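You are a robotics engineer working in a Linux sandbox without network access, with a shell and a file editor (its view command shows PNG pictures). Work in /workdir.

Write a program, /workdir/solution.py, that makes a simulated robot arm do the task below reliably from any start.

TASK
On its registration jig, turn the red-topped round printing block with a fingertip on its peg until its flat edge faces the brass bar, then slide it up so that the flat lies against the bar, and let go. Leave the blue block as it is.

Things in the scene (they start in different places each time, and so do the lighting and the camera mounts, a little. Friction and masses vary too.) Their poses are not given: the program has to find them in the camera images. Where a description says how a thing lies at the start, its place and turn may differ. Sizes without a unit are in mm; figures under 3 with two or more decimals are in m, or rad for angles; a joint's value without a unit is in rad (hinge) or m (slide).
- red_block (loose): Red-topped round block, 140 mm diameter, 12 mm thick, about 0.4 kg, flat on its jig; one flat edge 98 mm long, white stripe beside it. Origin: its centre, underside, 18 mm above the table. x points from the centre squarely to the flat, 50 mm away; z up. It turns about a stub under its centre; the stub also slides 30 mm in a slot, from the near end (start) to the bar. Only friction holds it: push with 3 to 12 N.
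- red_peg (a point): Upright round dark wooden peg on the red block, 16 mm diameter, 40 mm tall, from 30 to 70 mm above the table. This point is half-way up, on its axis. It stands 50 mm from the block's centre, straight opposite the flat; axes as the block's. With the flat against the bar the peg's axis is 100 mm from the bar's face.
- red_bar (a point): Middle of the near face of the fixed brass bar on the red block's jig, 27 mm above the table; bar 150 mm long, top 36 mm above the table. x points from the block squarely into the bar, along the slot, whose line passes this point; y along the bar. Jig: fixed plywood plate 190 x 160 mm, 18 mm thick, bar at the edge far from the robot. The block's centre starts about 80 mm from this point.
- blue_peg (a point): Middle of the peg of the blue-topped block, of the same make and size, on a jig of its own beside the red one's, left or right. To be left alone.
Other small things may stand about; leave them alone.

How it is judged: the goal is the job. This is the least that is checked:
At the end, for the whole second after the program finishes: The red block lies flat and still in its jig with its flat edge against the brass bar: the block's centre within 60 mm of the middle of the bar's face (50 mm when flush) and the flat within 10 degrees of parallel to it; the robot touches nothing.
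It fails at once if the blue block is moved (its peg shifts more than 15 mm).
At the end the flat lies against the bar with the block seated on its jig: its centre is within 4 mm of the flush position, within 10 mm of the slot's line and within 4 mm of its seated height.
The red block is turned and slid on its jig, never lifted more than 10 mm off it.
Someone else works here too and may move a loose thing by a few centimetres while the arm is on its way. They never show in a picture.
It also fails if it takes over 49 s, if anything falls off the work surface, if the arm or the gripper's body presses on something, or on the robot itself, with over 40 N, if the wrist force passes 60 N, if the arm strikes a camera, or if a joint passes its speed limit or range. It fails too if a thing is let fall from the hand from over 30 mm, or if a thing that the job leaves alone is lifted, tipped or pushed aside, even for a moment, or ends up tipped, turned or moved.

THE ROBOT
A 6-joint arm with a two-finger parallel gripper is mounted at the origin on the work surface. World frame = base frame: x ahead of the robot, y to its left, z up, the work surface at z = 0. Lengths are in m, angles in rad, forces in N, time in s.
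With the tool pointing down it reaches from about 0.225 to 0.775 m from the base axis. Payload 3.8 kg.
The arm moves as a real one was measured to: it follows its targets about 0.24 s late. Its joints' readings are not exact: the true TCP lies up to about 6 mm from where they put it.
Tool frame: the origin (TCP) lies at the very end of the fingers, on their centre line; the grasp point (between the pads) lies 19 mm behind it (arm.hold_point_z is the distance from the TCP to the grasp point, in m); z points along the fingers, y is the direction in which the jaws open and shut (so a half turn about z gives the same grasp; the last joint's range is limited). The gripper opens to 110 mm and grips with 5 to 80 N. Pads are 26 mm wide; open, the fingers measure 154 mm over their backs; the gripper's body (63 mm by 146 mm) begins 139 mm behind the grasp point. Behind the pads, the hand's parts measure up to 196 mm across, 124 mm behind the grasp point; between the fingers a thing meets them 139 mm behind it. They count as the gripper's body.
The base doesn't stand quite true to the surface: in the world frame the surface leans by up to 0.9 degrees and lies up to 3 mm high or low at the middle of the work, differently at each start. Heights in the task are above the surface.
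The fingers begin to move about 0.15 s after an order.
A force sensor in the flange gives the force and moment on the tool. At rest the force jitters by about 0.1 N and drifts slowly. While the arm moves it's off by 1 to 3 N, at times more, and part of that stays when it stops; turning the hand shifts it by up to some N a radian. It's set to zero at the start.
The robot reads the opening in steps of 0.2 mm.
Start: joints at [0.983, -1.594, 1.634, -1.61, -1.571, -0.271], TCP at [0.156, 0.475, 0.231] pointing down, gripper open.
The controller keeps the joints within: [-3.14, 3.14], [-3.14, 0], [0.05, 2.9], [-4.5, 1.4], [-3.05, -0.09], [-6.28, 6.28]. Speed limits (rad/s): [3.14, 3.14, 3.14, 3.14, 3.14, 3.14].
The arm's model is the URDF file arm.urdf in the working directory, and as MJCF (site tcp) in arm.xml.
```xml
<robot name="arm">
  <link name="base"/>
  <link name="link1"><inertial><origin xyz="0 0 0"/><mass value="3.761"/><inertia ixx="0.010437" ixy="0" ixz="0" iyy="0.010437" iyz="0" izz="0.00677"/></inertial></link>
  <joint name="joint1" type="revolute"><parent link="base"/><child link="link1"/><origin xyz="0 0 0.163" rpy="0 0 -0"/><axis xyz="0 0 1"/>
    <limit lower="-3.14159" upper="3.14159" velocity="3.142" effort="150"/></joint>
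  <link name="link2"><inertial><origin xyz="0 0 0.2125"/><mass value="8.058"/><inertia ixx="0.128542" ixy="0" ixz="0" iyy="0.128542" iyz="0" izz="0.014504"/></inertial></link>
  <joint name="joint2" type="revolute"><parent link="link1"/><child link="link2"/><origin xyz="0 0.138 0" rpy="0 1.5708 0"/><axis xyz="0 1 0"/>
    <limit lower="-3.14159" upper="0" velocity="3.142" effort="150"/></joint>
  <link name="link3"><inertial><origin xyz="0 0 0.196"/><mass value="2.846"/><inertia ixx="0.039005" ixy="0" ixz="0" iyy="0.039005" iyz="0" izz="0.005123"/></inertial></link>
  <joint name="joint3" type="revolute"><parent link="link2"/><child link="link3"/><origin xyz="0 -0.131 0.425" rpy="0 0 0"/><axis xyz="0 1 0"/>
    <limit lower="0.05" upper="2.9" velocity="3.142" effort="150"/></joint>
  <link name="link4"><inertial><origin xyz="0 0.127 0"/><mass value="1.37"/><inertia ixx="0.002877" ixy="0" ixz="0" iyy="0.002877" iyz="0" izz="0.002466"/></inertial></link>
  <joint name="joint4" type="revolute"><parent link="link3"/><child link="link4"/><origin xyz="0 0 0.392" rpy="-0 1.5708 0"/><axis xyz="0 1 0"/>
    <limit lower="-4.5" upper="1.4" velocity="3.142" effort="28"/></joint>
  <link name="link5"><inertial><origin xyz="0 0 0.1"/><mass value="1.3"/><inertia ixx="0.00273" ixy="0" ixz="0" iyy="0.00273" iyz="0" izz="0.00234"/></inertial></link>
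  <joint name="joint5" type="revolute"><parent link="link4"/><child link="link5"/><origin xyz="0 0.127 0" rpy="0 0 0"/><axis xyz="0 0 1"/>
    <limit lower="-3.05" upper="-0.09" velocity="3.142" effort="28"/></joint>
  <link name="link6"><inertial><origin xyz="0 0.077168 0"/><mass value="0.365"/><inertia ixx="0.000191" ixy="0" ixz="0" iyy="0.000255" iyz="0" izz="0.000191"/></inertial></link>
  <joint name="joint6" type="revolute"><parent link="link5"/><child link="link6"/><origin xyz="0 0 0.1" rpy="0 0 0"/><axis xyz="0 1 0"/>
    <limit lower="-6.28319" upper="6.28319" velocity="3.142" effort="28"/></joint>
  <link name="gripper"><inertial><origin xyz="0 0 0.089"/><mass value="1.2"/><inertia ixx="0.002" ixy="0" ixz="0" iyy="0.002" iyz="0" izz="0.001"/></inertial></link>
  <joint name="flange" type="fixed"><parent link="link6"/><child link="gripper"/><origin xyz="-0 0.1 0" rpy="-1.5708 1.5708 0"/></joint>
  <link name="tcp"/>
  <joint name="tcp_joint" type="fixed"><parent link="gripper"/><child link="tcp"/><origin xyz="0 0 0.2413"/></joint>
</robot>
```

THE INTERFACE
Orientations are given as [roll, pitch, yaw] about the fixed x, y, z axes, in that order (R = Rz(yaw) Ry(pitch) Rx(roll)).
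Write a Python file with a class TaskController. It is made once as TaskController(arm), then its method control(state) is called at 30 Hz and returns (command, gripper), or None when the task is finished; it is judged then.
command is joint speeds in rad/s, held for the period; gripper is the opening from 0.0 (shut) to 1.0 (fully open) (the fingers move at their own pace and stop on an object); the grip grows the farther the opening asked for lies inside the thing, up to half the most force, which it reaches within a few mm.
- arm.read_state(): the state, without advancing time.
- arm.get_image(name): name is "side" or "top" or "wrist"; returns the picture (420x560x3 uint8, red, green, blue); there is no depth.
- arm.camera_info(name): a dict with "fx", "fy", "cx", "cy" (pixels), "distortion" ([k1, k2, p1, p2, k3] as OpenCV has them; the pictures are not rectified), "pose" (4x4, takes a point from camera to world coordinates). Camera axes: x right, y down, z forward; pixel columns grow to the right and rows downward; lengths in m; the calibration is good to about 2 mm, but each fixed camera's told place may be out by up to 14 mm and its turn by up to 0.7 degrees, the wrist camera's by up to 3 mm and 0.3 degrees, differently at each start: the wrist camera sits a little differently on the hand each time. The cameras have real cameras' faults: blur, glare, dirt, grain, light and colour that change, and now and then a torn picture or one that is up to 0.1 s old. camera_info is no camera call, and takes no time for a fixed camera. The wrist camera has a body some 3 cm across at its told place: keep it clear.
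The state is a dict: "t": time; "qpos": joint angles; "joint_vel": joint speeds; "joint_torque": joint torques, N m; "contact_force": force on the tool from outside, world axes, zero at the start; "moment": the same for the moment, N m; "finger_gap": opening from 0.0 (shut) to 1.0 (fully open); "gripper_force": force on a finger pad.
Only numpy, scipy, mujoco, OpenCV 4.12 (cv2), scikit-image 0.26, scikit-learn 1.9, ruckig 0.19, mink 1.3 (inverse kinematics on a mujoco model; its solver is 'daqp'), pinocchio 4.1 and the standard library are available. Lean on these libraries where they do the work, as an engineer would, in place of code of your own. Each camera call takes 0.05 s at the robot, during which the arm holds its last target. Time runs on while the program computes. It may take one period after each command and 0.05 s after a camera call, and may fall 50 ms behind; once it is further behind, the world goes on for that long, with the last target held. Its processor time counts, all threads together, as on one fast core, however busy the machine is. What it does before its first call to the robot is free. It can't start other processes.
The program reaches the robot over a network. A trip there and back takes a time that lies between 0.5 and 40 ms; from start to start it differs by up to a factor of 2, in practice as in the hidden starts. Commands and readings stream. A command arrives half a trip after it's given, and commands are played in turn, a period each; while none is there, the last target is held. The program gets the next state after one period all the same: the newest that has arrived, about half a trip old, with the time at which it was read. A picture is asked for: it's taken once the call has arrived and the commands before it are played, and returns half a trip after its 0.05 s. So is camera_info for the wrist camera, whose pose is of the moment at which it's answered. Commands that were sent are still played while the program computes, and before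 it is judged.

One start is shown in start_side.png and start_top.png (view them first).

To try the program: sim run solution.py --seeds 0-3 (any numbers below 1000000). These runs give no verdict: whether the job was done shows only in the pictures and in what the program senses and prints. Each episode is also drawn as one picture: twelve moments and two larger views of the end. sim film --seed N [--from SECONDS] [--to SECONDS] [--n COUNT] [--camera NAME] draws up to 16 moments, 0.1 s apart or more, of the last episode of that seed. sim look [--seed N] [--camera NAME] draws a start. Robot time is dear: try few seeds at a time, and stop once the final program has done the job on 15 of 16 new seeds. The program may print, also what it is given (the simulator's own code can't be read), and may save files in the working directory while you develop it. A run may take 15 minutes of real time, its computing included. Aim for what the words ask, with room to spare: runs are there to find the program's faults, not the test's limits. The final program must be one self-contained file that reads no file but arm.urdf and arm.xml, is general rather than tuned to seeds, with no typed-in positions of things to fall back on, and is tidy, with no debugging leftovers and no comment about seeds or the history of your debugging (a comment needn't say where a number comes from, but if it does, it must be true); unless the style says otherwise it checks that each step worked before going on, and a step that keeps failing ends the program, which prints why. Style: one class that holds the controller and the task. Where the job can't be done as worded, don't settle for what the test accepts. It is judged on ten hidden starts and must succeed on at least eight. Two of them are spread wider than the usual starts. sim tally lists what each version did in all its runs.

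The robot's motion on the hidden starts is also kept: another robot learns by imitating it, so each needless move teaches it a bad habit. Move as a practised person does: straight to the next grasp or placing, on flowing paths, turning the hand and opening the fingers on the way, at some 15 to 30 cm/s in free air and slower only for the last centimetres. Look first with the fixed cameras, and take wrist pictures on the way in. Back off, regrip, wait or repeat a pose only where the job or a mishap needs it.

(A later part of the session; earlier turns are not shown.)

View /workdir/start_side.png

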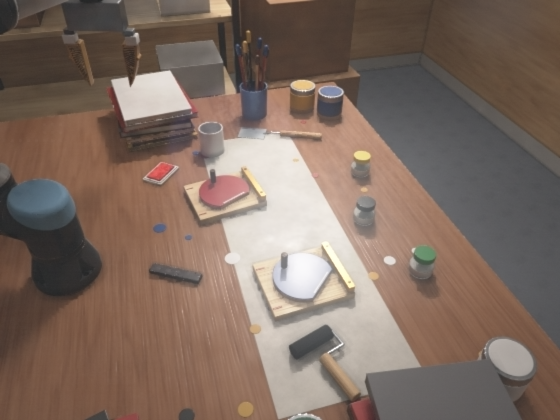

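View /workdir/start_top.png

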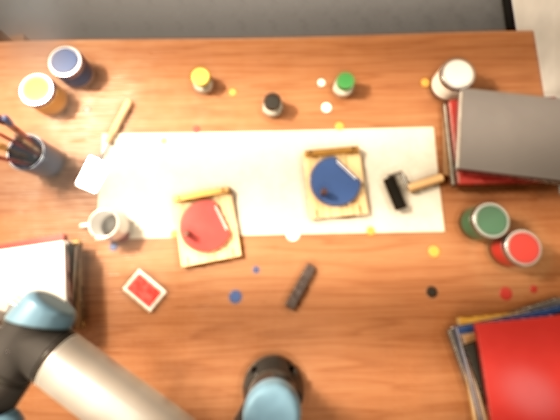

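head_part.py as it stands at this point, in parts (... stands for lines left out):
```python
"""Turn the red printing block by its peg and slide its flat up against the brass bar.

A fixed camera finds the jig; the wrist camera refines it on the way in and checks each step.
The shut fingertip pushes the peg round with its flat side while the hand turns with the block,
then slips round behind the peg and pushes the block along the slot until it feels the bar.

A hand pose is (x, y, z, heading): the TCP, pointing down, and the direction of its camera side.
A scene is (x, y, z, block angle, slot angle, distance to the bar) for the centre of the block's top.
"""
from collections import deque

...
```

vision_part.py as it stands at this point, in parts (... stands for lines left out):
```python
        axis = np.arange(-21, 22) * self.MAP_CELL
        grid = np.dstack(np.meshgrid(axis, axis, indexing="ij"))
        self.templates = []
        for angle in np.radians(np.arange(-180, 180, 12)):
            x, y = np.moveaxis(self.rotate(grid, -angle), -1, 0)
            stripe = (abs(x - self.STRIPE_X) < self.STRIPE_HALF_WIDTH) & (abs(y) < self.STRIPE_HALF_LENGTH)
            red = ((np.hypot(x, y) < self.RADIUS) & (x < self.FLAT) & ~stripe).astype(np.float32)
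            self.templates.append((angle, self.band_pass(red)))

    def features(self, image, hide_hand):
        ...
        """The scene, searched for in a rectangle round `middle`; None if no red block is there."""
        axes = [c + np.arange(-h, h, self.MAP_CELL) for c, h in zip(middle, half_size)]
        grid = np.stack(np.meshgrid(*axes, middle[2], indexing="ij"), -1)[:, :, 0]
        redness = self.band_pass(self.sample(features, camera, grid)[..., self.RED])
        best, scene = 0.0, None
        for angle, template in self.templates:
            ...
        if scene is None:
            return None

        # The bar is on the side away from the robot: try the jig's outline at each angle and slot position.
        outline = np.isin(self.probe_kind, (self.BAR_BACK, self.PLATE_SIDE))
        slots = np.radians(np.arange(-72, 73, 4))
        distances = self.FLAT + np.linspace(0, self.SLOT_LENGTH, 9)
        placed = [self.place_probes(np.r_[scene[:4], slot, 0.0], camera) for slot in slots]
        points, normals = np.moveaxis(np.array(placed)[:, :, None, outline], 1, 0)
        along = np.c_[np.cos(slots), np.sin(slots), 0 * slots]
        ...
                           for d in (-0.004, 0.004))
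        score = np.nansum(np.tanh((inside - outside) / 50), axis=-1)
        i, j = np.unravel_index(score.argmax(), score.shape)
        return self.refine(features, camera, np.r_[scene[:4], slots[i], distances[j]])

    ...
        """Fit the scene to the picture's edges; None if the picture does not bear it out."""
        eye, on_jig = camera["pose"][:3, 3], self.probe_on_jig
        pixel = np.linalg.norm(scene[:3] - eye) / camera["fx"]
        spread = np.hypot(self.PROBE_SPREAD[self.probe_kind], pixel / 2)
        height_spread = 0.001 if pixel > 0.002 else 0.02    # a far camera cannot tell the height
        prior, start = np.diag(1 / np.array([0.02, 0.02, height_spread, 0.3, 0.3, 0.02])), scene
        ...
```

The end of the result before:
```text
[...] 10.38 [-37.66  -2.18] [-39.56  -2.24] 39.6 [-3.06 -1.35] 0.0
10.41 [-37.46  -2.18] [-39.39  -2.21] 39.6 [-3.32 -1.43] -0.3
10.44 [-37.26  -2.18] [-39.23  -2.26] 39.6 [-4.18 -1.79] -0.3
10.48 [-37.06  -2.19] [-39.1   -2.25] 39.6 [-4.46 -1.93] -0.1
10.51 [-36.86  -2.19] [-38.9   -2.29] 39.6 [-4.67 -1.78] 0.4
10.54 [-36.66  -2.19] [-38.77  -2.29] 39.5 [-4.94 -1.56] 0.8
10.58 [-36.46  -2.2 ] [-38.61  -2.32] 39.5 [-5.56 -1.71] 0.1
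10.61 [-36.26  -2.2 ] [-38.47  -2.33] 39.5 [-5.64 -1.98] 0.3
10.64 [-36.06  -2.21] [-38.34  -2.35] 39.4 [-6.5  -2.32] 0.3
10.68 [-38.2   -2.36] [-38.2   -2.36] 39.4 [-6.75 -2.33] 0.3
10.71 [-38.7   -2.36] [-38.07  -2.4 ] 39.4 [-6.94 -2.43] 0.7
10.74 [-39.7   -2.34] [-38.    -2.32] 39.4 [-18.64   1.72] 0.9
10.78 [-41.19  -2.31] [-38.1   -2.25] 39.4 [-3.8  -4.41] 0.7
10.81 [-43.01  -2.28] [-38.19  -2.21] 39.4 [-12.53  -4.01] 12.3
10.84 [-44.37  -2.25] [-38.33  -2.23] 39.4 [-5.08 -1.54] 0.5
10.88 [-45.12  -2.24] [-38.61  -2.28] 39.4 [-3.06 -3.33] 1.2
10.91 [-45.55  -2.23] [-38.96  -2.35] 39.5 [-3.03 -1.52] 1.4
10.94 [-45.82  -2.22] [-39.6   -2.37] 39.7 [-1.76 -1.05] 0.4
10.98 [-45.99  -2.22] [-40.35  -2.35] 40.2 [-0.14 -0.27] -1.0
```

```bash
cd /workdir; cat > head_part.py <<'E'
"""Turn the red printing block by its peg and slide its flat up against the brass bar.

The fixed cameras find the jig; the wrist camera refines it on the way in and checks each step.
The shut fingertip pushes the peg round with its flat side while the hand turns with the block,
then slips round behind the peg and pushes the block along the slot until it feels the bar.

A hand pose is (x, y, z, heading): the TCP, pointing down, and the direction of its camera side.
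A scene is (x, y, z, block angle, slot angle, distance to the bar) for the centre of the block's top.
"""
from collections import deque

import cv2
import mink
import mujoco
import numpy as np
from scipy.interpolate import BPoly
from scipy.ndimage import gaussian_filter1d


class TaskController:
    DT = 1 / 30
    Z, BLOCK, SLOT, BAR = range(2, 6)   # entries of a scene

    # Block and jig. Other heights count from the block's top, lengths along the jig from the bar's face.
    TOP_HEIGHT = 0.030
    RADIUS, FLAT, SLOT_LENGTH = 0.070, 0.050, 0.030
    PEG_ARM, PEG_RADIUS = 0.050, 0.008
    STRIPE_X, STRIPE_HALF_LENGTH, STRIPE_HALF_WIDTH = 0.045, 0.036, 0.003
    BAR_WIDTH, BAR_TOP, SCREW_Y = 0.014, 0.006, 0.060
    PLATE_HALF_WIDTH, PLATE_NEAR, PLATE_TOP = 0.080, -0.175, -0.012

    # Fingertip.
    TIP_HEIGHT = 0.016                  # above the block while pushing
    HOVER = 0.050                       # above that, to clear the peg
    SIDE_REACH = 0.013 + PEG_RADIUS     # TCP to peg axis, pushing with the finger's side
    BACK_REACH = 0.016 + PEG_RADIUS     # the same, pushing with the finger's back
    CLEARANCE = 0.010

    # Motion.
    METRIC = np.array([1, 1, 1, 0.12])  # path length per unit of each entry of a hand pose
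    FREE_SPEED, TURN_SPEED, NEAR_SPEED = 0.29, 0.13, 0.08
    TOUCH_SPEED, SLIDE_SPEED, CREEP_SPEED = 0.045, 0.03, 0.006
    ACCELERATION = 0.45
    TURN_OVERRUN = 0.03                 # the lagging arm cuts this much off the end of the turn

    # Checks.
    SQUARE_ENOUGH, TURN_TOLERANCE, FLUSH_ANGLE = np.radians((3, 6, 2))
    FLUSH_GAP = 0.0015
    SEAT_FORCE, BUMP_FORCE, JAM_FORCE = 3.5, 8.0, 13.0
    ATTEMPTS, LAST_START = 4, 30.0

    # Vision.
    RED, WHITE, YELLOW, DARK = range(4)
    RIM, FLAT_EDGE, STRIPE, BAR_BACK, PLATE_SIDE, SCREW = range(6)
    PROBE_CHANNEL = np.array([RED, YELLOW, WHITE, YELLOW, YELLOW, DARK])
    PROBE_SPREAD = np.array([0.0006, 0.002, 0.0005, 0.0015, 0.0025, 0.0002])
    MAP_CELL = 0.004
    PICTURE_AGE, BLUR_TIME = 0.05, 0.005
    HAND_IN_PICTURE = np.array([(282, 224), (225, 252), (175, 285), (150, 330), (122, 330), (100, 400),
                                (0, 400), (0, 419), (559, 419), (559, 400), (455, 400), (430, 330),
                                (408, 330), (385, 285), (338, 252)])

    def __init__(self, arm):
        self.arm = arm
        cv2.setNumThreads(1)
        model = mujoco.MjModel.from_xml_path("arm.xml")
        self.ordered = mink.Configuration(model)
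        self.sensed = mink.Configuration(model)
        self.ik_task = mink.FrameTask("tcp", "site", position_cost=1.0, orientation_cost=0.5)
        self.ik_limits = [mink.ConfigurationLimit(model),
                          mink.VelocityLimit(model, {f"joint{i}": 2.5 for i in range(1, 7)})]
        self.make_probes()
        self.make_templates()
        self.state = self.scene = self.target = self.lens = self.mount = None
        self.history = deque(maxlen=20)
        self.sightings = []
        self.speed, self.course = 0.0, np.zeros(4)
        self.side = 0       # the block is to turn clockwise (1), anticlockwise (-1) or not at all (0)
        self.facing = 1     # the hand's heading is a quarter turn right (1) or left (-1) of the block's
        self.side_reach = self.SIDE_REACH
        self.steps = self.run()

E
python3 - <<'E'
t=open('task_part.py').read()
tail=t[t.index('    def force_guard'):]
new='''    def control(self, state):
        self.record(state)
        return next(self.steps, None)

    # ------------------------------------------------------------------ task
    # The steps yield one command per period and return what went wrong, or None.

    def run(self):
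        self.ordered.update(self.state["qpos"])
        self.target = self.hand()
        self.lens = self.arm.camera_info("wrist")
        self.mount = np.linalg.inv(self.tool_frame(self.state["qpos"])) @ self.lens["pose"]
        if not self.survey():
            print("Stopped: the fixed cameras do not show the red block on its jig.")
            return
        for _ in range(self.ATTEMPTS):
            fault = yield from self.attempt()
            if not fault:
                print(f"Done: {self.describe()}.")
                return
            print(f"At {self.state['t']:.1f} s: {fault}.")
            if self.state["t"] > self.LAST_START:
                break
        print(f"Stopped after repeated tries: {fault}.")

    def attempt(self):
        self.side_reach = self.SIDE_REACH
        self.choose_side()
        self.choose_facing()
        fault = yield from self.approach()
        if fault or self.is_flush():
            return fault
        fault = yield from self.land()
        if not fault and self.side:
            fault = (yield from self.turn()) or (yield from self.slip_behind())
        fault = fault or (yield from self.slide())
        yield from self.let_go()
        if self.look(tries=3) is None:
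            return fault or "the block is not in sight after the slide"
        if not self.is_flush():
            return fault or f"the slide left {self.describe()}"

    def approach(self):
        """Bring the fingertip above its landing place, correcting the aim from wrist pictures on the way."""
        path, speeds = self.approach_path(self.hover_pose())
        if self.arc_length(path)[-1] > 2 * self.HOVER:
            yield from self.follow(path, speeds, leave=self.HOVER)
            self.aim()
        misses = 0
        for _ in range(2 * self.ATTEMPTS):
            yield from self.follow(*self.approach_path(self.hover_pose(misses)))
            misses = 0 if self.aim(tries=2) else misses + 1
            if not misses and np.linalg.norm((self.hover_pose() - self.target)[:2]) < 1.5 * self.CLEARANCE:
                return None
        return "the wrist camera gives no steady sight of the block"

    def land(self):
        """Lower the fingertip beside the peg."""
        beside = self.landing_pose(self.CLEARANCE)
        above = beside + (0, 0, 0.7 * self.HOVER, 0)
        path = self.curve(self.target, above, above, beside, self.landing_pose(self.CLEARANCE / 2))
        speeds = np.linspace(self.NEAR_SPEED, self.TOUCH_SPEED, len(path))
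        if not (yield from self.follow(path, speeds, stop=self.force_guard(self.BUMP_FORCE))):
            return "the fingertip met something on its way down"

    def turn(self):
        """Push the peg round its circle, learning from pictures where the peg rests on the finger."""
        whole = self.turn_left(self.scene[self.BLOCK])
        pictures = [*np.arange(whole - 0.9, 0.6, -1.0), 0.15] if whole > 0.35 else []
        for left in (*pictures, 0.0):
            path = self.turning_path()
            leave = left * np.linalg.norm((self.PEG_ARM, self.SIDE_REACH, self.METRIC[3]))
            speeds = self.slowing(path, self.TURN_SPEED, self.TOUCH_SPEED, 0.04)
            if not (yield from self.follow(path, speeds, leave, self.force_guard(self.JAM_FORCE))):
                return "the block jammed while turning"
            expected = min(self.turn_left(self.pushed_angle(self.hand())), whole) if left else 0.0
            self.scene[self.BLOCK] = self.scene[self.SLOT] + self.side * expected
            hand = self.look(turning=True) if left else None
            if hand is not None:
                reach = self.side * self.facing * (hand[:2] - self.peg()) @ self.direction(hand[3])
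                if reach < self.SIDE_REACH - self.CLEARANCE:
                    return "the fingertip slipped past the peg"
                turned = self.turn_left(self.scene[self.BLOCK]) < whole - 0.04
                if turned and abs(reach - self.SIDE_REACH) < self.CLEARANCE / 2:
                    self.side_reach = reach

    def slip_behind(self):
        """Go round the peg, clear of it, to its side away from the bar, and check the turn."""
        along, across = self.slot_axes()
        aside = -self.side * across
        behind = self.target - self.SIDE_REACH * aside - self.BACK_REACH * along
        path = self.curve(self.target, self.target + 0.002 * aside - 0.008 * along,
                          behind + 0.034 * aside - 0.010 * along, behind + 0.008 * aside - 0.018 * along,
                          behind - 0.012 * along, behind - 0.006 * along)
        speeds = np.linspace(self.NEAR_SPEED, self.SLIDE_SPEED, len(path))
        if not (yield from self.follow(path, speeds, stop=self.force_guard(self.JAM_FORCE))):
            return "the fingertip caught on the peg"
        if self.look(tries=3) is None:
            return "the block is not in sight after the turn"
        if abs(self.skew()) > self.TURN_TOLERANCE:
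            return f"the turn left {self.describe()}"

    def slide(self):
        """Push the block along the slot, steering out what skew is left, until the bar is felt."""
        along, across = self.slot_axes()
        touch = self.target + ((self.peg() - self.target[:2]) @ along[:2] - self.BACK_REACH) * along
        gap = self.gap()
        end = touch + gap * along + self.PEG_ARM * self.skew() * across
        blocked = self.force_guard(self.JAM_FORCE)
        if not (yield from self.follow(self.curve(self.target, touch, end), self.SLIDE_SPEED, 0.010, blocked)):
            return "the block jammed while sliding"
        slid = (self.hand() - touch) @ along
        if slid > 0.005:
            self.scene[:2] += slid * along[:2]
            self.scene[self.BAR] -= slid
            hand = self.look()
            if hand is not None and self.gap() < gap - 0.002:
                end = end + (self.gap() - (end - hand) @ along) * along

        def seated():
            return blocked() or (pressing() and (end - self.hand()) @ along < 0.004)

        pressing = self.force_guard(self.SEAT_FORCE, -along[:3])
        path = self.curve(self.target, end, end + 0.008 * along)
        speeds = np.interp((end - path) @ along, (0.0, 0.008), (self.CREEP_SPEED, self.SLIDE_SPEED))
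        if (yield from self.follow(path, speeds, stop=seated)):
            return "the bar was not felt"

    def let_go(self):
        """Draw the fingertip back the way it came, then up clear of the peg."""
        self.speed = 0.0
        clear = self.target - self.CLEARANCE * self.course
        height = max(self.scene[self.Z] + self.TIP_HEIGHT + self.HOVER, clear[2])
        path = self.curve(self.target, clear, clear, np.r_[clear[:2], height, clear[3]])
        yield from self.follow(path, self.slowing(path, self.FREE_SPEED, 0.0, 0.02))
        for _ in range(6):
            yield self.command(path[-1])
        self.speed = 0.0

    # ------------------------------------------------------------------ the block, and where to push it

    def peg(self):
        return self.scene[:2] - self.PEG_ARM * self.direction(self.scene[self.BLOCK])

    def gap(self):
        return self.scene[self.BAR] - self.FLAT

    def skew(self):
        return self.wrap(self.scene[self.BLOCK] - self.scene[self.SLOT])

    def is_flush(self):
        return abs(self.skew()) < self.FLUSH_ANGLE and self.gap() < self.FLUSH_GAP

    def describe(self):
        return f"the flat {1000 * self.gap():.1f} mm from the bar and {np.degrees(self.skew()):.1f} degrees askew"

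    def slot_axes(self):
        """Unit steps of the hand towards the bar and to the left along it."""
        return [np.r_[self.direction(self.scene[self.SLOT] + turn), 0, 0] for turn in (0, np.pi / 2)]

    def choose_side(self):
        self.side = int(np.sign(self.skew())) if abs(self.skew()) > self.SQUARE_ENOUGH else 0

    def choose_facing(self):
        """Either side of the finger will do: take the one that turns hand and wrist joint the least."""
        swing = np.arctan2(self.scene[1], self.scene[0]) - np.arctan2(self.target[1], self.target[0])
        self.facing = 1 if self.scene[self.SLOT] + self.skew() > self.target[3] + swing / 2 else -1

    def turn_left(self, angle):
        """The turn still to make from a block angle, the chosen way round; may be a little over a half turn."""
        return self.wrap(self.side * (angle - self.scene[self.SLOT]) - 0.3) + 0.3

    def pushed_angle(self, hand):
        """The block angle to which a fingertip at this place has pushed the peg."""
        x, y = hand[:2] - self.scene[:2]
        return np.arctan2(y, x) - np.arctan2(-self.side * self.side_reach, -self.PEG_ARM)

    def pushing_pose(self, angle, clearance=0.0):
        """The hand pose square to the peg at this block angle: beside it to turn, behind it to slide."""
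        if self.side:
            offset = (-self.PEG_ARM, -self.side * (self.side_reach + clearance))
        else:
            offset = (-self.PEG_ARM - self.BACK_REACH - clearance, 0.0)
        place = self.scene[:2] + self.rotate(offset, angle)
        return np.r_[place, self.scene[self.Z] + self.TIP_HEIGHT, angle - self.facing * np.pi / 2]

    def landing_pose(self, clearance):
        pose = self.pushing_pose(self.scene[self.BLOCK], clearance)
        pose[3] = self.target[3] + self.wrap(pose[3] - self.target[3])
        return pose

    def hover_pose(self, misses=0):
        """Above the landing place; farther out and higher, for a clearer view, after pictures that failed."""
        shift = 0.02 * min(misses, 3)
        outward = -self.direction(self.scene[self.BLOCK])
        return self.landing_pose(self.CLEARANCE) + np.r_[shift * outward, self.HOVER + shift, 0]

    def approach_path(self, end):
        """A curve, with its speeds, that carries on the present motion and arrives from above."""
        start = self.target
        third = np.linalg.norm((end - start)[:3]) / 3
        above = end + (0, 0, np.clip(0.7 * (start[2] - end[2]), 0, third), 0)
        course = self.course if self.speed else above - start
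        path = self.curve(start, start + third * course / (np.linalg.norm(course[:3]) + 1e-9), above, end)
        path[:, 2] = np.maximum(path[:, 2], min(start[2], end[2]))
        path[:, 3] = self.curve(start, start + 0.45 * (end - start), end, end)[:, 3]
        return path, self.slowing(path, self.FREE_SPEED, self.NEAR_SPEED, 0.15)

    def turning_path(self):
        """The arc from the present target to the end of the turn, easing on to the circle last seen."""
        turns = np.linspace(self.turn_left(self.pushed_angle(self.target)), -self.TURN_OVERRUN, 60)
        path = np.array([self.pushing_pose(self.scene[self.SLOT] + self.side * turn) for turn in turns])
        path[:, 3] = np.unwrap(np.r_[self.target[3], path[:, 3]])[1:]
        mismatch = self.target - path[0]
        return path + self.curve(mismatch, mismatch, 0 * mismatch, 0 * mismatch)

    # ------------------------------------------------------------------ motion

    def follow(self, path, speeds, leave=0.0, stop=None):
        """Move along a path, up to `leave` short of its end; False if `stop` ended the move early."""
        distance = self.arc_length(path)
        braking = 2 * self.ACCELERATION * distance
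        limit = np.minimum.accumulate((np.square(speeds) + braking)[::-1])[::-1] - braking
        done = 0.0
        while done + self.speed * self.DT / 2 < distance[-1] - leave:
            if stop and stop():
                # The arm lags its target: call the target back to where the arm is.
                self.speed = 0.0
                yield self.command(np.r_[self.hand()[:3], self.target[3]])
                return False
            allowed = np.sqrt(max(np.interp(done, distance, limit), self.CREEP_SPEED ** 2))
            self.speed = min(self.speed + self.ACCELERATION * self.DT, allowed)
            done += self.speed * self.DT
            pose = np.array([np.interp(done, distance, column) for column in path.T])
            self.course = (pose - self.target) / (np.linalg.norm((pose - self.target) * self.METRIC) + 1e-12)
            yield self.command(pose)
        return True

    def command(self, pose):
        """The joint speeds that take the arm's target to this pose in one period, fingers shut."""
        self.target = pose
        rotation = mink.SO3.from_rpy_radians(np.pi, 0.0, pose[3] + np.pi)
        self.ik_task.set_target(mink.SE3.from_rotation_and_translation(rotation, pose[:3]))
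        speeds = mink.solve_ik(self.ordered, [self.ik_task], self.DT, "daqp", damping=1e-6, limits=self.ik_limits)
        self.ordered.integrate_inplace(speeds, self.DT)
        return speeds, 0.0

'''
tail=tail.replace('''    def hand_pose(self, joints):
        frame = self.tool_frame(joints)
''','''    def hand(self, joints=None):
        """The hand pose for these joint angles, or for the latest reading."""
        frame = self.tool_frame(self.state["qpos"] if joints is None else joints)
''').replace("self.hand_pose(joints)","self.hand(joints)")
tail=tail.replace('''axis=0)[:2]
''','''axis=0)[:2]
                self.sightings.append(self.scene.copy())
''').replace("if self.sightings else None","if len(self.sightings) > 1 else None")
tail=tail.replace('''            times = [state["t"] for state in self.history]
            joints = np.array([np.interp(times[-1] - self.PICTURE_AGE, times, column)
                               for column in np.transpose([state["qpos"] for state in self.history])])
            camera = dict(self.lens, pose=self.tool_frame(joints) @ self.mount)
''','''            joints = self.past_joints(self.PICTURE_AGE)
            hand = self.hand(joints)
            speed = np.linalg.norm((self.hand() - hand)[:3]) / self.PICTURE_AGE
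            camera = dict(self.lens, pose=self.tool_frame(joints) @ self.mount, blur=speed * self.BLUR_TIME)
''').replace("return self.hand(joints)\n        return None","return hand\n        return None")
tail=tail.replace('''    def tool_frame''','''    def past_joints(self, age):
        times = [state["t"] for state in self.history]
        joints = np.array([state["qpos"] for state in self.history])
        return np.array([np.interp(times[-1] - age, times, column) for column in joints.T])

    def tool_frame''').replace('''    def look(''','''    def aim(self, tries=1):
        """Look, and think again about the way round if the block is not as it was; True if it was seen."""
        seen = self.look(tries) is not None
        still_right = self.turn_left(self.scene[self.BLOCK]) > 0 if self.side else abs(self.skew()) < self.TURN_TOLERANCE
        if not still_right:
            self.choose_side()
        return seen

    def look(''').replace('''        still_right = self.turn_left(self.scene[self.BLOCK]) > 0 if self.side else abs(self.skew()) < self.TURN_TOLERANCE
        if not still_right:
''','''        overshot = self.side and self.turn_left(self.scene[self.BLOCK]) < 0
        if overshot or (not self.side and abs(self.skew()) > self.TURN_TOLERANCE):
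''')
open('task_part.py','w').write(new+tail)
v=open('vision_part.py').read()
v=v.replace("self.PROBE_SPREAD[self.probe_kind], pixel / 2)",'self.PROBE_SPREAD[self.probe_kind], pixel / 2 + camera.get("blur", 0.0))')
i=v.index("        redness = self.band_pass"); j=v.index("        # The bar is on")
v=v[:i]+'''        redness = self.sample(features, camera, grid)[..., self.RED]
        edges = self.band_pass(redness)
        window = np.ones_like(self.templates[0])
        contrast = (cv2.matchTemplate(edges ** 2, window, cv2.TM_CCORR) + window.size) ** 0.4
        match = np.array([cv2.matchTemplate(edges, template, cv2.TM_CCORR) for template in self.templates]) / contrast
        best, row, column = np.unravel_index(match.argmax(), match.shape)
        row, column = row + len(window) // 2, column + len(window) // 2
        if np.nansum(redness[row - 12:row + 13, column - 12:column + 13] - 2) <= 0:
            return None
        scene = np.r_[grid[row, column], self.template_angles[best]]

'''+v[j:]
v=v.replace("scene[:4], slot","scene, slot").replace("        for angle in np.radians(np.arange(-180, 180, 12)):","        self.template_angles = np.radians(np.arange(-180, 180, 12))\n        for angle in self.template_angles:").replace("append((angle, self.band_pass(red)))","append(self.band_pass(red))")
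open('vision_part.py','w').write(v)
E
sed -i 's/reach_peg/approach/g; s/hand_pose/hand/' dev_part.py; sh build.sh; for s in 11 18 27 37 40 49; do sim run dev.py --seeds $s; done | grep -v 'drawn\|^1 run' | tee log; python3 an.py $(grep -o 'data/run.*pkl' log)
```

View /workdir/m.png

View /workdir/m2.png

```text
seed 11: ran (18.37 s)
  peaks (forces smoothed over 0.04 s; joint_speed as a share of its limit): {'wrist_N': 7.67, 'joint_speed': 0.32}
  printed:
    At 9.0 s: the slide left the flat 2.2 mm from the bar and 0.2 degrees askew.
    At 11.8 s: the slide left the flat 2.0 mm from the bar and 0.3 degrees askew.
    At 14.4 s: the slide left the flat 2.0 mm from the bar and 0.2 degrees askew.
    At 17.1 s: the slide left the flat 2.0 mm from the bar and 0.2 degrees askew.
    Stopped after repeated tries: the slide left the flat 2.0 mm from the bar and 0.2 degrees askew.
    data/run_32546.pkl
seed 18: ran (10.65 s)
  peaks (forces smoothed over 0.04 s; joint_speed as a share of its limit): {'wrist_N': 6.1, 'joint_speed': 0.34}
  printed:
    Done: the flat 0.2 mm from the bar and 0.2 degrees askew.
    data/run_54323.pkl
seed 27: ran (8.68 s)
  peaks (forces smoothed over 0.04 s; joint_speed as a share of its limit): {'wrist_N': 6.09, 'joint_speed': 0.32}
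  printed:
    Done: the flat -0.2 mm from the bar and 0.1 degrees askew.
    data/run_35631.pkl
seed 37: ran (13.04 s)
  peaks (forces smoothed over 0.04 s; joint_speed as a share of its limit): {'wrist_N': 7.25, 'joint_speed': 0.31}
  printed:
    Done: the flat 0.2 mm from the bar and 0.1 degrees askew.
    data/run_47025.pkl
seed 40: ran (10.26 s)
  peaks (forces smoothed over 0.04 s; joint_speed as a share of its limit): {'wrist_N': 8.35, 'joint_speed': 0.36}
  printed:
    Done: the flat -0.9 mm from the bar and -0.1 degrees askew.
    data/run_67236.pkl
seed 49: ran (13.23 s)
  peaks (forces smoothed over 0.04 s; joint_speed as a share of its limit): {'wrist_N': 6.11, 'joint_speed': 0.33}
  printed:
    Done: the flat 0.4 mm from the bar and -0.0 degrees askew.
    data/run_42679.pkl
data/run_32546.pkl
 0.00  start 1 None 
 0.00  start 1 [620.63 123.49  30.74 -26.15  17.64  81.  ] 
 2.40  reach 1 [622.25 106.6   18.88 -27.75  15.4   85.18] peg in tool [ 55.55 -70.76 137.98] skew -43.15
 3.00  reach 1 [620.89 109.31  25.15 -27.72  16.    81.84] peg in tool [33.73 -4.94 83.88] skew -43.72
 4.62   turn 1 [619.09 108.16  25.72  -4.58  16.53  83.1 ] peg in tool [22.7   2.39 15.48] skew -21.12
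 6.03   turn 1 [620.87 107.41  24.17  15.8   16.38  82.84] peg in tool [  7.61 -35.73  17.26] skew -0.58
 7.12  slide 1 [634.34 111.91  23.58  16.11  16.37  68.95] peg in tool [  1.15 -22.37  17.8 ] skew -0.25
 9.02  letgo 1 [651.61 116.78  23.75  16.34  16.1   52.16] peg in tool [  1.51 -31.49  63.39] skew 0.23
 9.22  reach 1 [651.63 116.63  23.67  16.37  16.06  51.92] peg in tool [  1.62 -31.81  66.28] skew 0.31
11.75  letgo 1 [651.59 116.73  23.68  16.4   16.13  51.97] peg in tool [ -0.09 -32.33  62.64] skew 0.27
11.88  reach 1 [651.61 116.68  23.64  16.38  16.19  51.91] peg in tool [ -0.04 -32.52  65.07] skew 0.19
14.41  letgo 1 [651.6  116.75  23.53  16.34  16.16  51.99] peg in tool [ -0.16 -32.44  62.39] skew 0.18
14.54  reach 1 [651.57 116.73  23.7   16.35  16.09  52.05] peg in tool [ -0.09 -32.63  64.69] skew 0.26
17.07  letgo 1 [651.61 116.73  23.45  16.31  16.13  52.01] peg in tool [ -0.07 -32.4   62.42] skew 0.18
data/run_54323.pkl
 0.00  start 1 None 
 0.00  start 1 [ 469.6  -256.38   30.79   -6.44  -18.58   80.41] 
 3.31  reach 1 [ 472.94 -279.52   21.79   -6.98  -19.62   80.85] peg in tool [ 57.83 -37.79 129.16] skew 12.64
 3.94  reach 1 [ 471.13 -276.79   27.98   -7.22  -20.18   80.13] peg in tool [-21.46  -2.12  83.1 ] skew 12.96
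 6.31   turn 1 [ 470.29 -275.85   28.29  -16.68  -20.65   80.49] peg in tool [ -2.86 -33.34  15.71] skew 3.97
 7.24  slide 1 [ 482.21 -279.81   28.52  -17.5   -20.55   67.43] peg in tool [  3.56 -23.28  15.44] skew 3.05
 9.34  letgo 1 [ 498.3  -286.39   28.45  -20.2   -20.39   50.21] peg in tool [  2.84 -31.55  61.86] skew 0.19
data/run_35631.pkl
 0.00  start 1 [ 509.43 -231.78   30.08   -8.22   -8.22   78.4 ] 
 0.00  start 1 [ 491.56 -228.37   28.95   -7.95   -8.16   76.88] 
 3.11  reach 1 [ 503.87 -233.     19.86   -8.62   -9.52   78.31] peg in tool [ 65.29 -72.87 131.95] skew 0.90
 3.67  reach 1 [ 501.56 -230.56   25.58   -8.63   -9.15   78.13] peg in tool [  5.37 -36.25  84.68] skew 0.52
 5.34  slide 1 [ 513.41 -231.57   26.45   -9.06   -9.25   65.47] peg in tool [ -1.18 -24.56  15.45] skew 0.19
 7.38  letgo 1 [ 529.09 -234.03   26.49   -9.13   -9.25   49.77] peg in tool [ -1.2  -33.29  61.64] skew 0.12
data/run_47025.pkl
 0.00  start 1 [ 641.97  -27.09   29.13 -175.78   21.76   80.42] 
 0.00  start 1 [ 630.12  -26.87   27.53 -174.26   21.51   79.86] 
 3.00  reach 1 None 
 3.50  reach 1 [ 635.06  -32.29   24.55 -175.53   20.99   80.41] peg in tool [43.21 -5.73 90.39] skew 163.48
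 5.43   turn 1 [633.03 -32.99  21.67 151.04  20.69  81.13] peg in tool [21.38  0.35 21.19] skew 130.35
 6.53   turn 1 [633.58 -30.42  16.42  90.36  19.4   84.25] peg in tool [21.8   1.3  25.67] skew 70.96
 7.43   turn 1 [635.53 -31.08  19.4   40.13  20.75  82.75] peg in tool [20.96  0.79 20.6 ] skew 19.39
 8.80   turn 1 [636.22 -32.85  20.88  20.78  20.77  81.69] peg in tool [ 3.43 34.29 16.84] skew 0.02
 9.80  slide 1 [651.94 -26.64  20.36  20.56  21.    65.13] peg in tool [-2.13 26.52 17.28] skew -0.44
11.73  letgo 1 [665.7  -21.93  21.21  21.    20.86  50.17] peg in tool [-2.52 34.98 61.94] skew 0.14
data/run_67236.pkl
 0.00  start 1 [ 443.14 -136.81   28.17   15.      6.98   75.73] 
 0.00  start 1 [ 474.47 -111.06   32.1    14.62    5.56   79.35] 
 2.98  reach 1 [ 460.44 -133.7    26.02   14.28    6.7    77.86] peg in tool [ 46.15  -8.75 124.64] skew 7.58
 3.52  reach 1 [ 460.08 -132.1    25.37   14.47    6.18   78.23] peg in tool [-20.67  -0.4   87.32] skew 8.29
 5.82   turn 1 [ 459.13 -130.27   26.41   11.75    5.79   78.67] peg in tool [ -2.44 -33.74  15.66] skew 5.96
 6.72  slide 1 [ 468.74 -128.95   26.22   10.46    5.83   69.24] peg in tool [  4.41 -21.9   15.78] skew 4.63
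 8.95  letgo 1 [ 488.81 -127.98   26.2     6.11    6.2    49.09] peg in tool [  3.88 -30.62  62.04] skew -0.09
data/run_42679.pkl
 0.00  start 1 [ 594.21 -189.13   29.55 -136.89    7.12   80.92] 
 0.00  start 1 None 
 3.50  reach 1 [ 598.45 -193.62   19.42 -137.41    6.56   82.59] peg in tool [-42.63 -14.28 128.47] skew -143.96
 4.07  reach 1 [ 598.9  -190.77   25.83 -137.17    7.04   80.11] peg in tool [23.38  1.87 83.07] skew -144.21
 5.92   turn 1 [ 596.23 -189.3    25.64 -106.86    6.45   79.61] peg in tool [19.83  1.66 16.3 ] skew -113.31
 7.02   turn 1 [ 596.47 -190.39   24.04  -45.18    7.17   82.61] peg in tool [19.39  1.07 17.82] skew -52.35
 7.58   turn 1 [ 596.08 -190.05   25.43  -13.11    7.57   82.29] peg in tool [19.43  1.17 16.29] skew -20.68
 8.95   turn 1 [ 596.12 -190.08   25.11    6.44    6.97   82.1 ] peg in tool [  2.97 -34.27  16.44] skew -0.53
 9.97  slide 1 [ 610.71 -187.53   25.11    6.36    6.97   67.26] peg in tool [ -3.96 -23.47  16.43] skew -0.61
11.93  letgo 1 [ 627.14 -185.82   25.92    6.96    6.96   50.44] peg in tool [ -3.24 -31.92  61.57] skew -0.00
```

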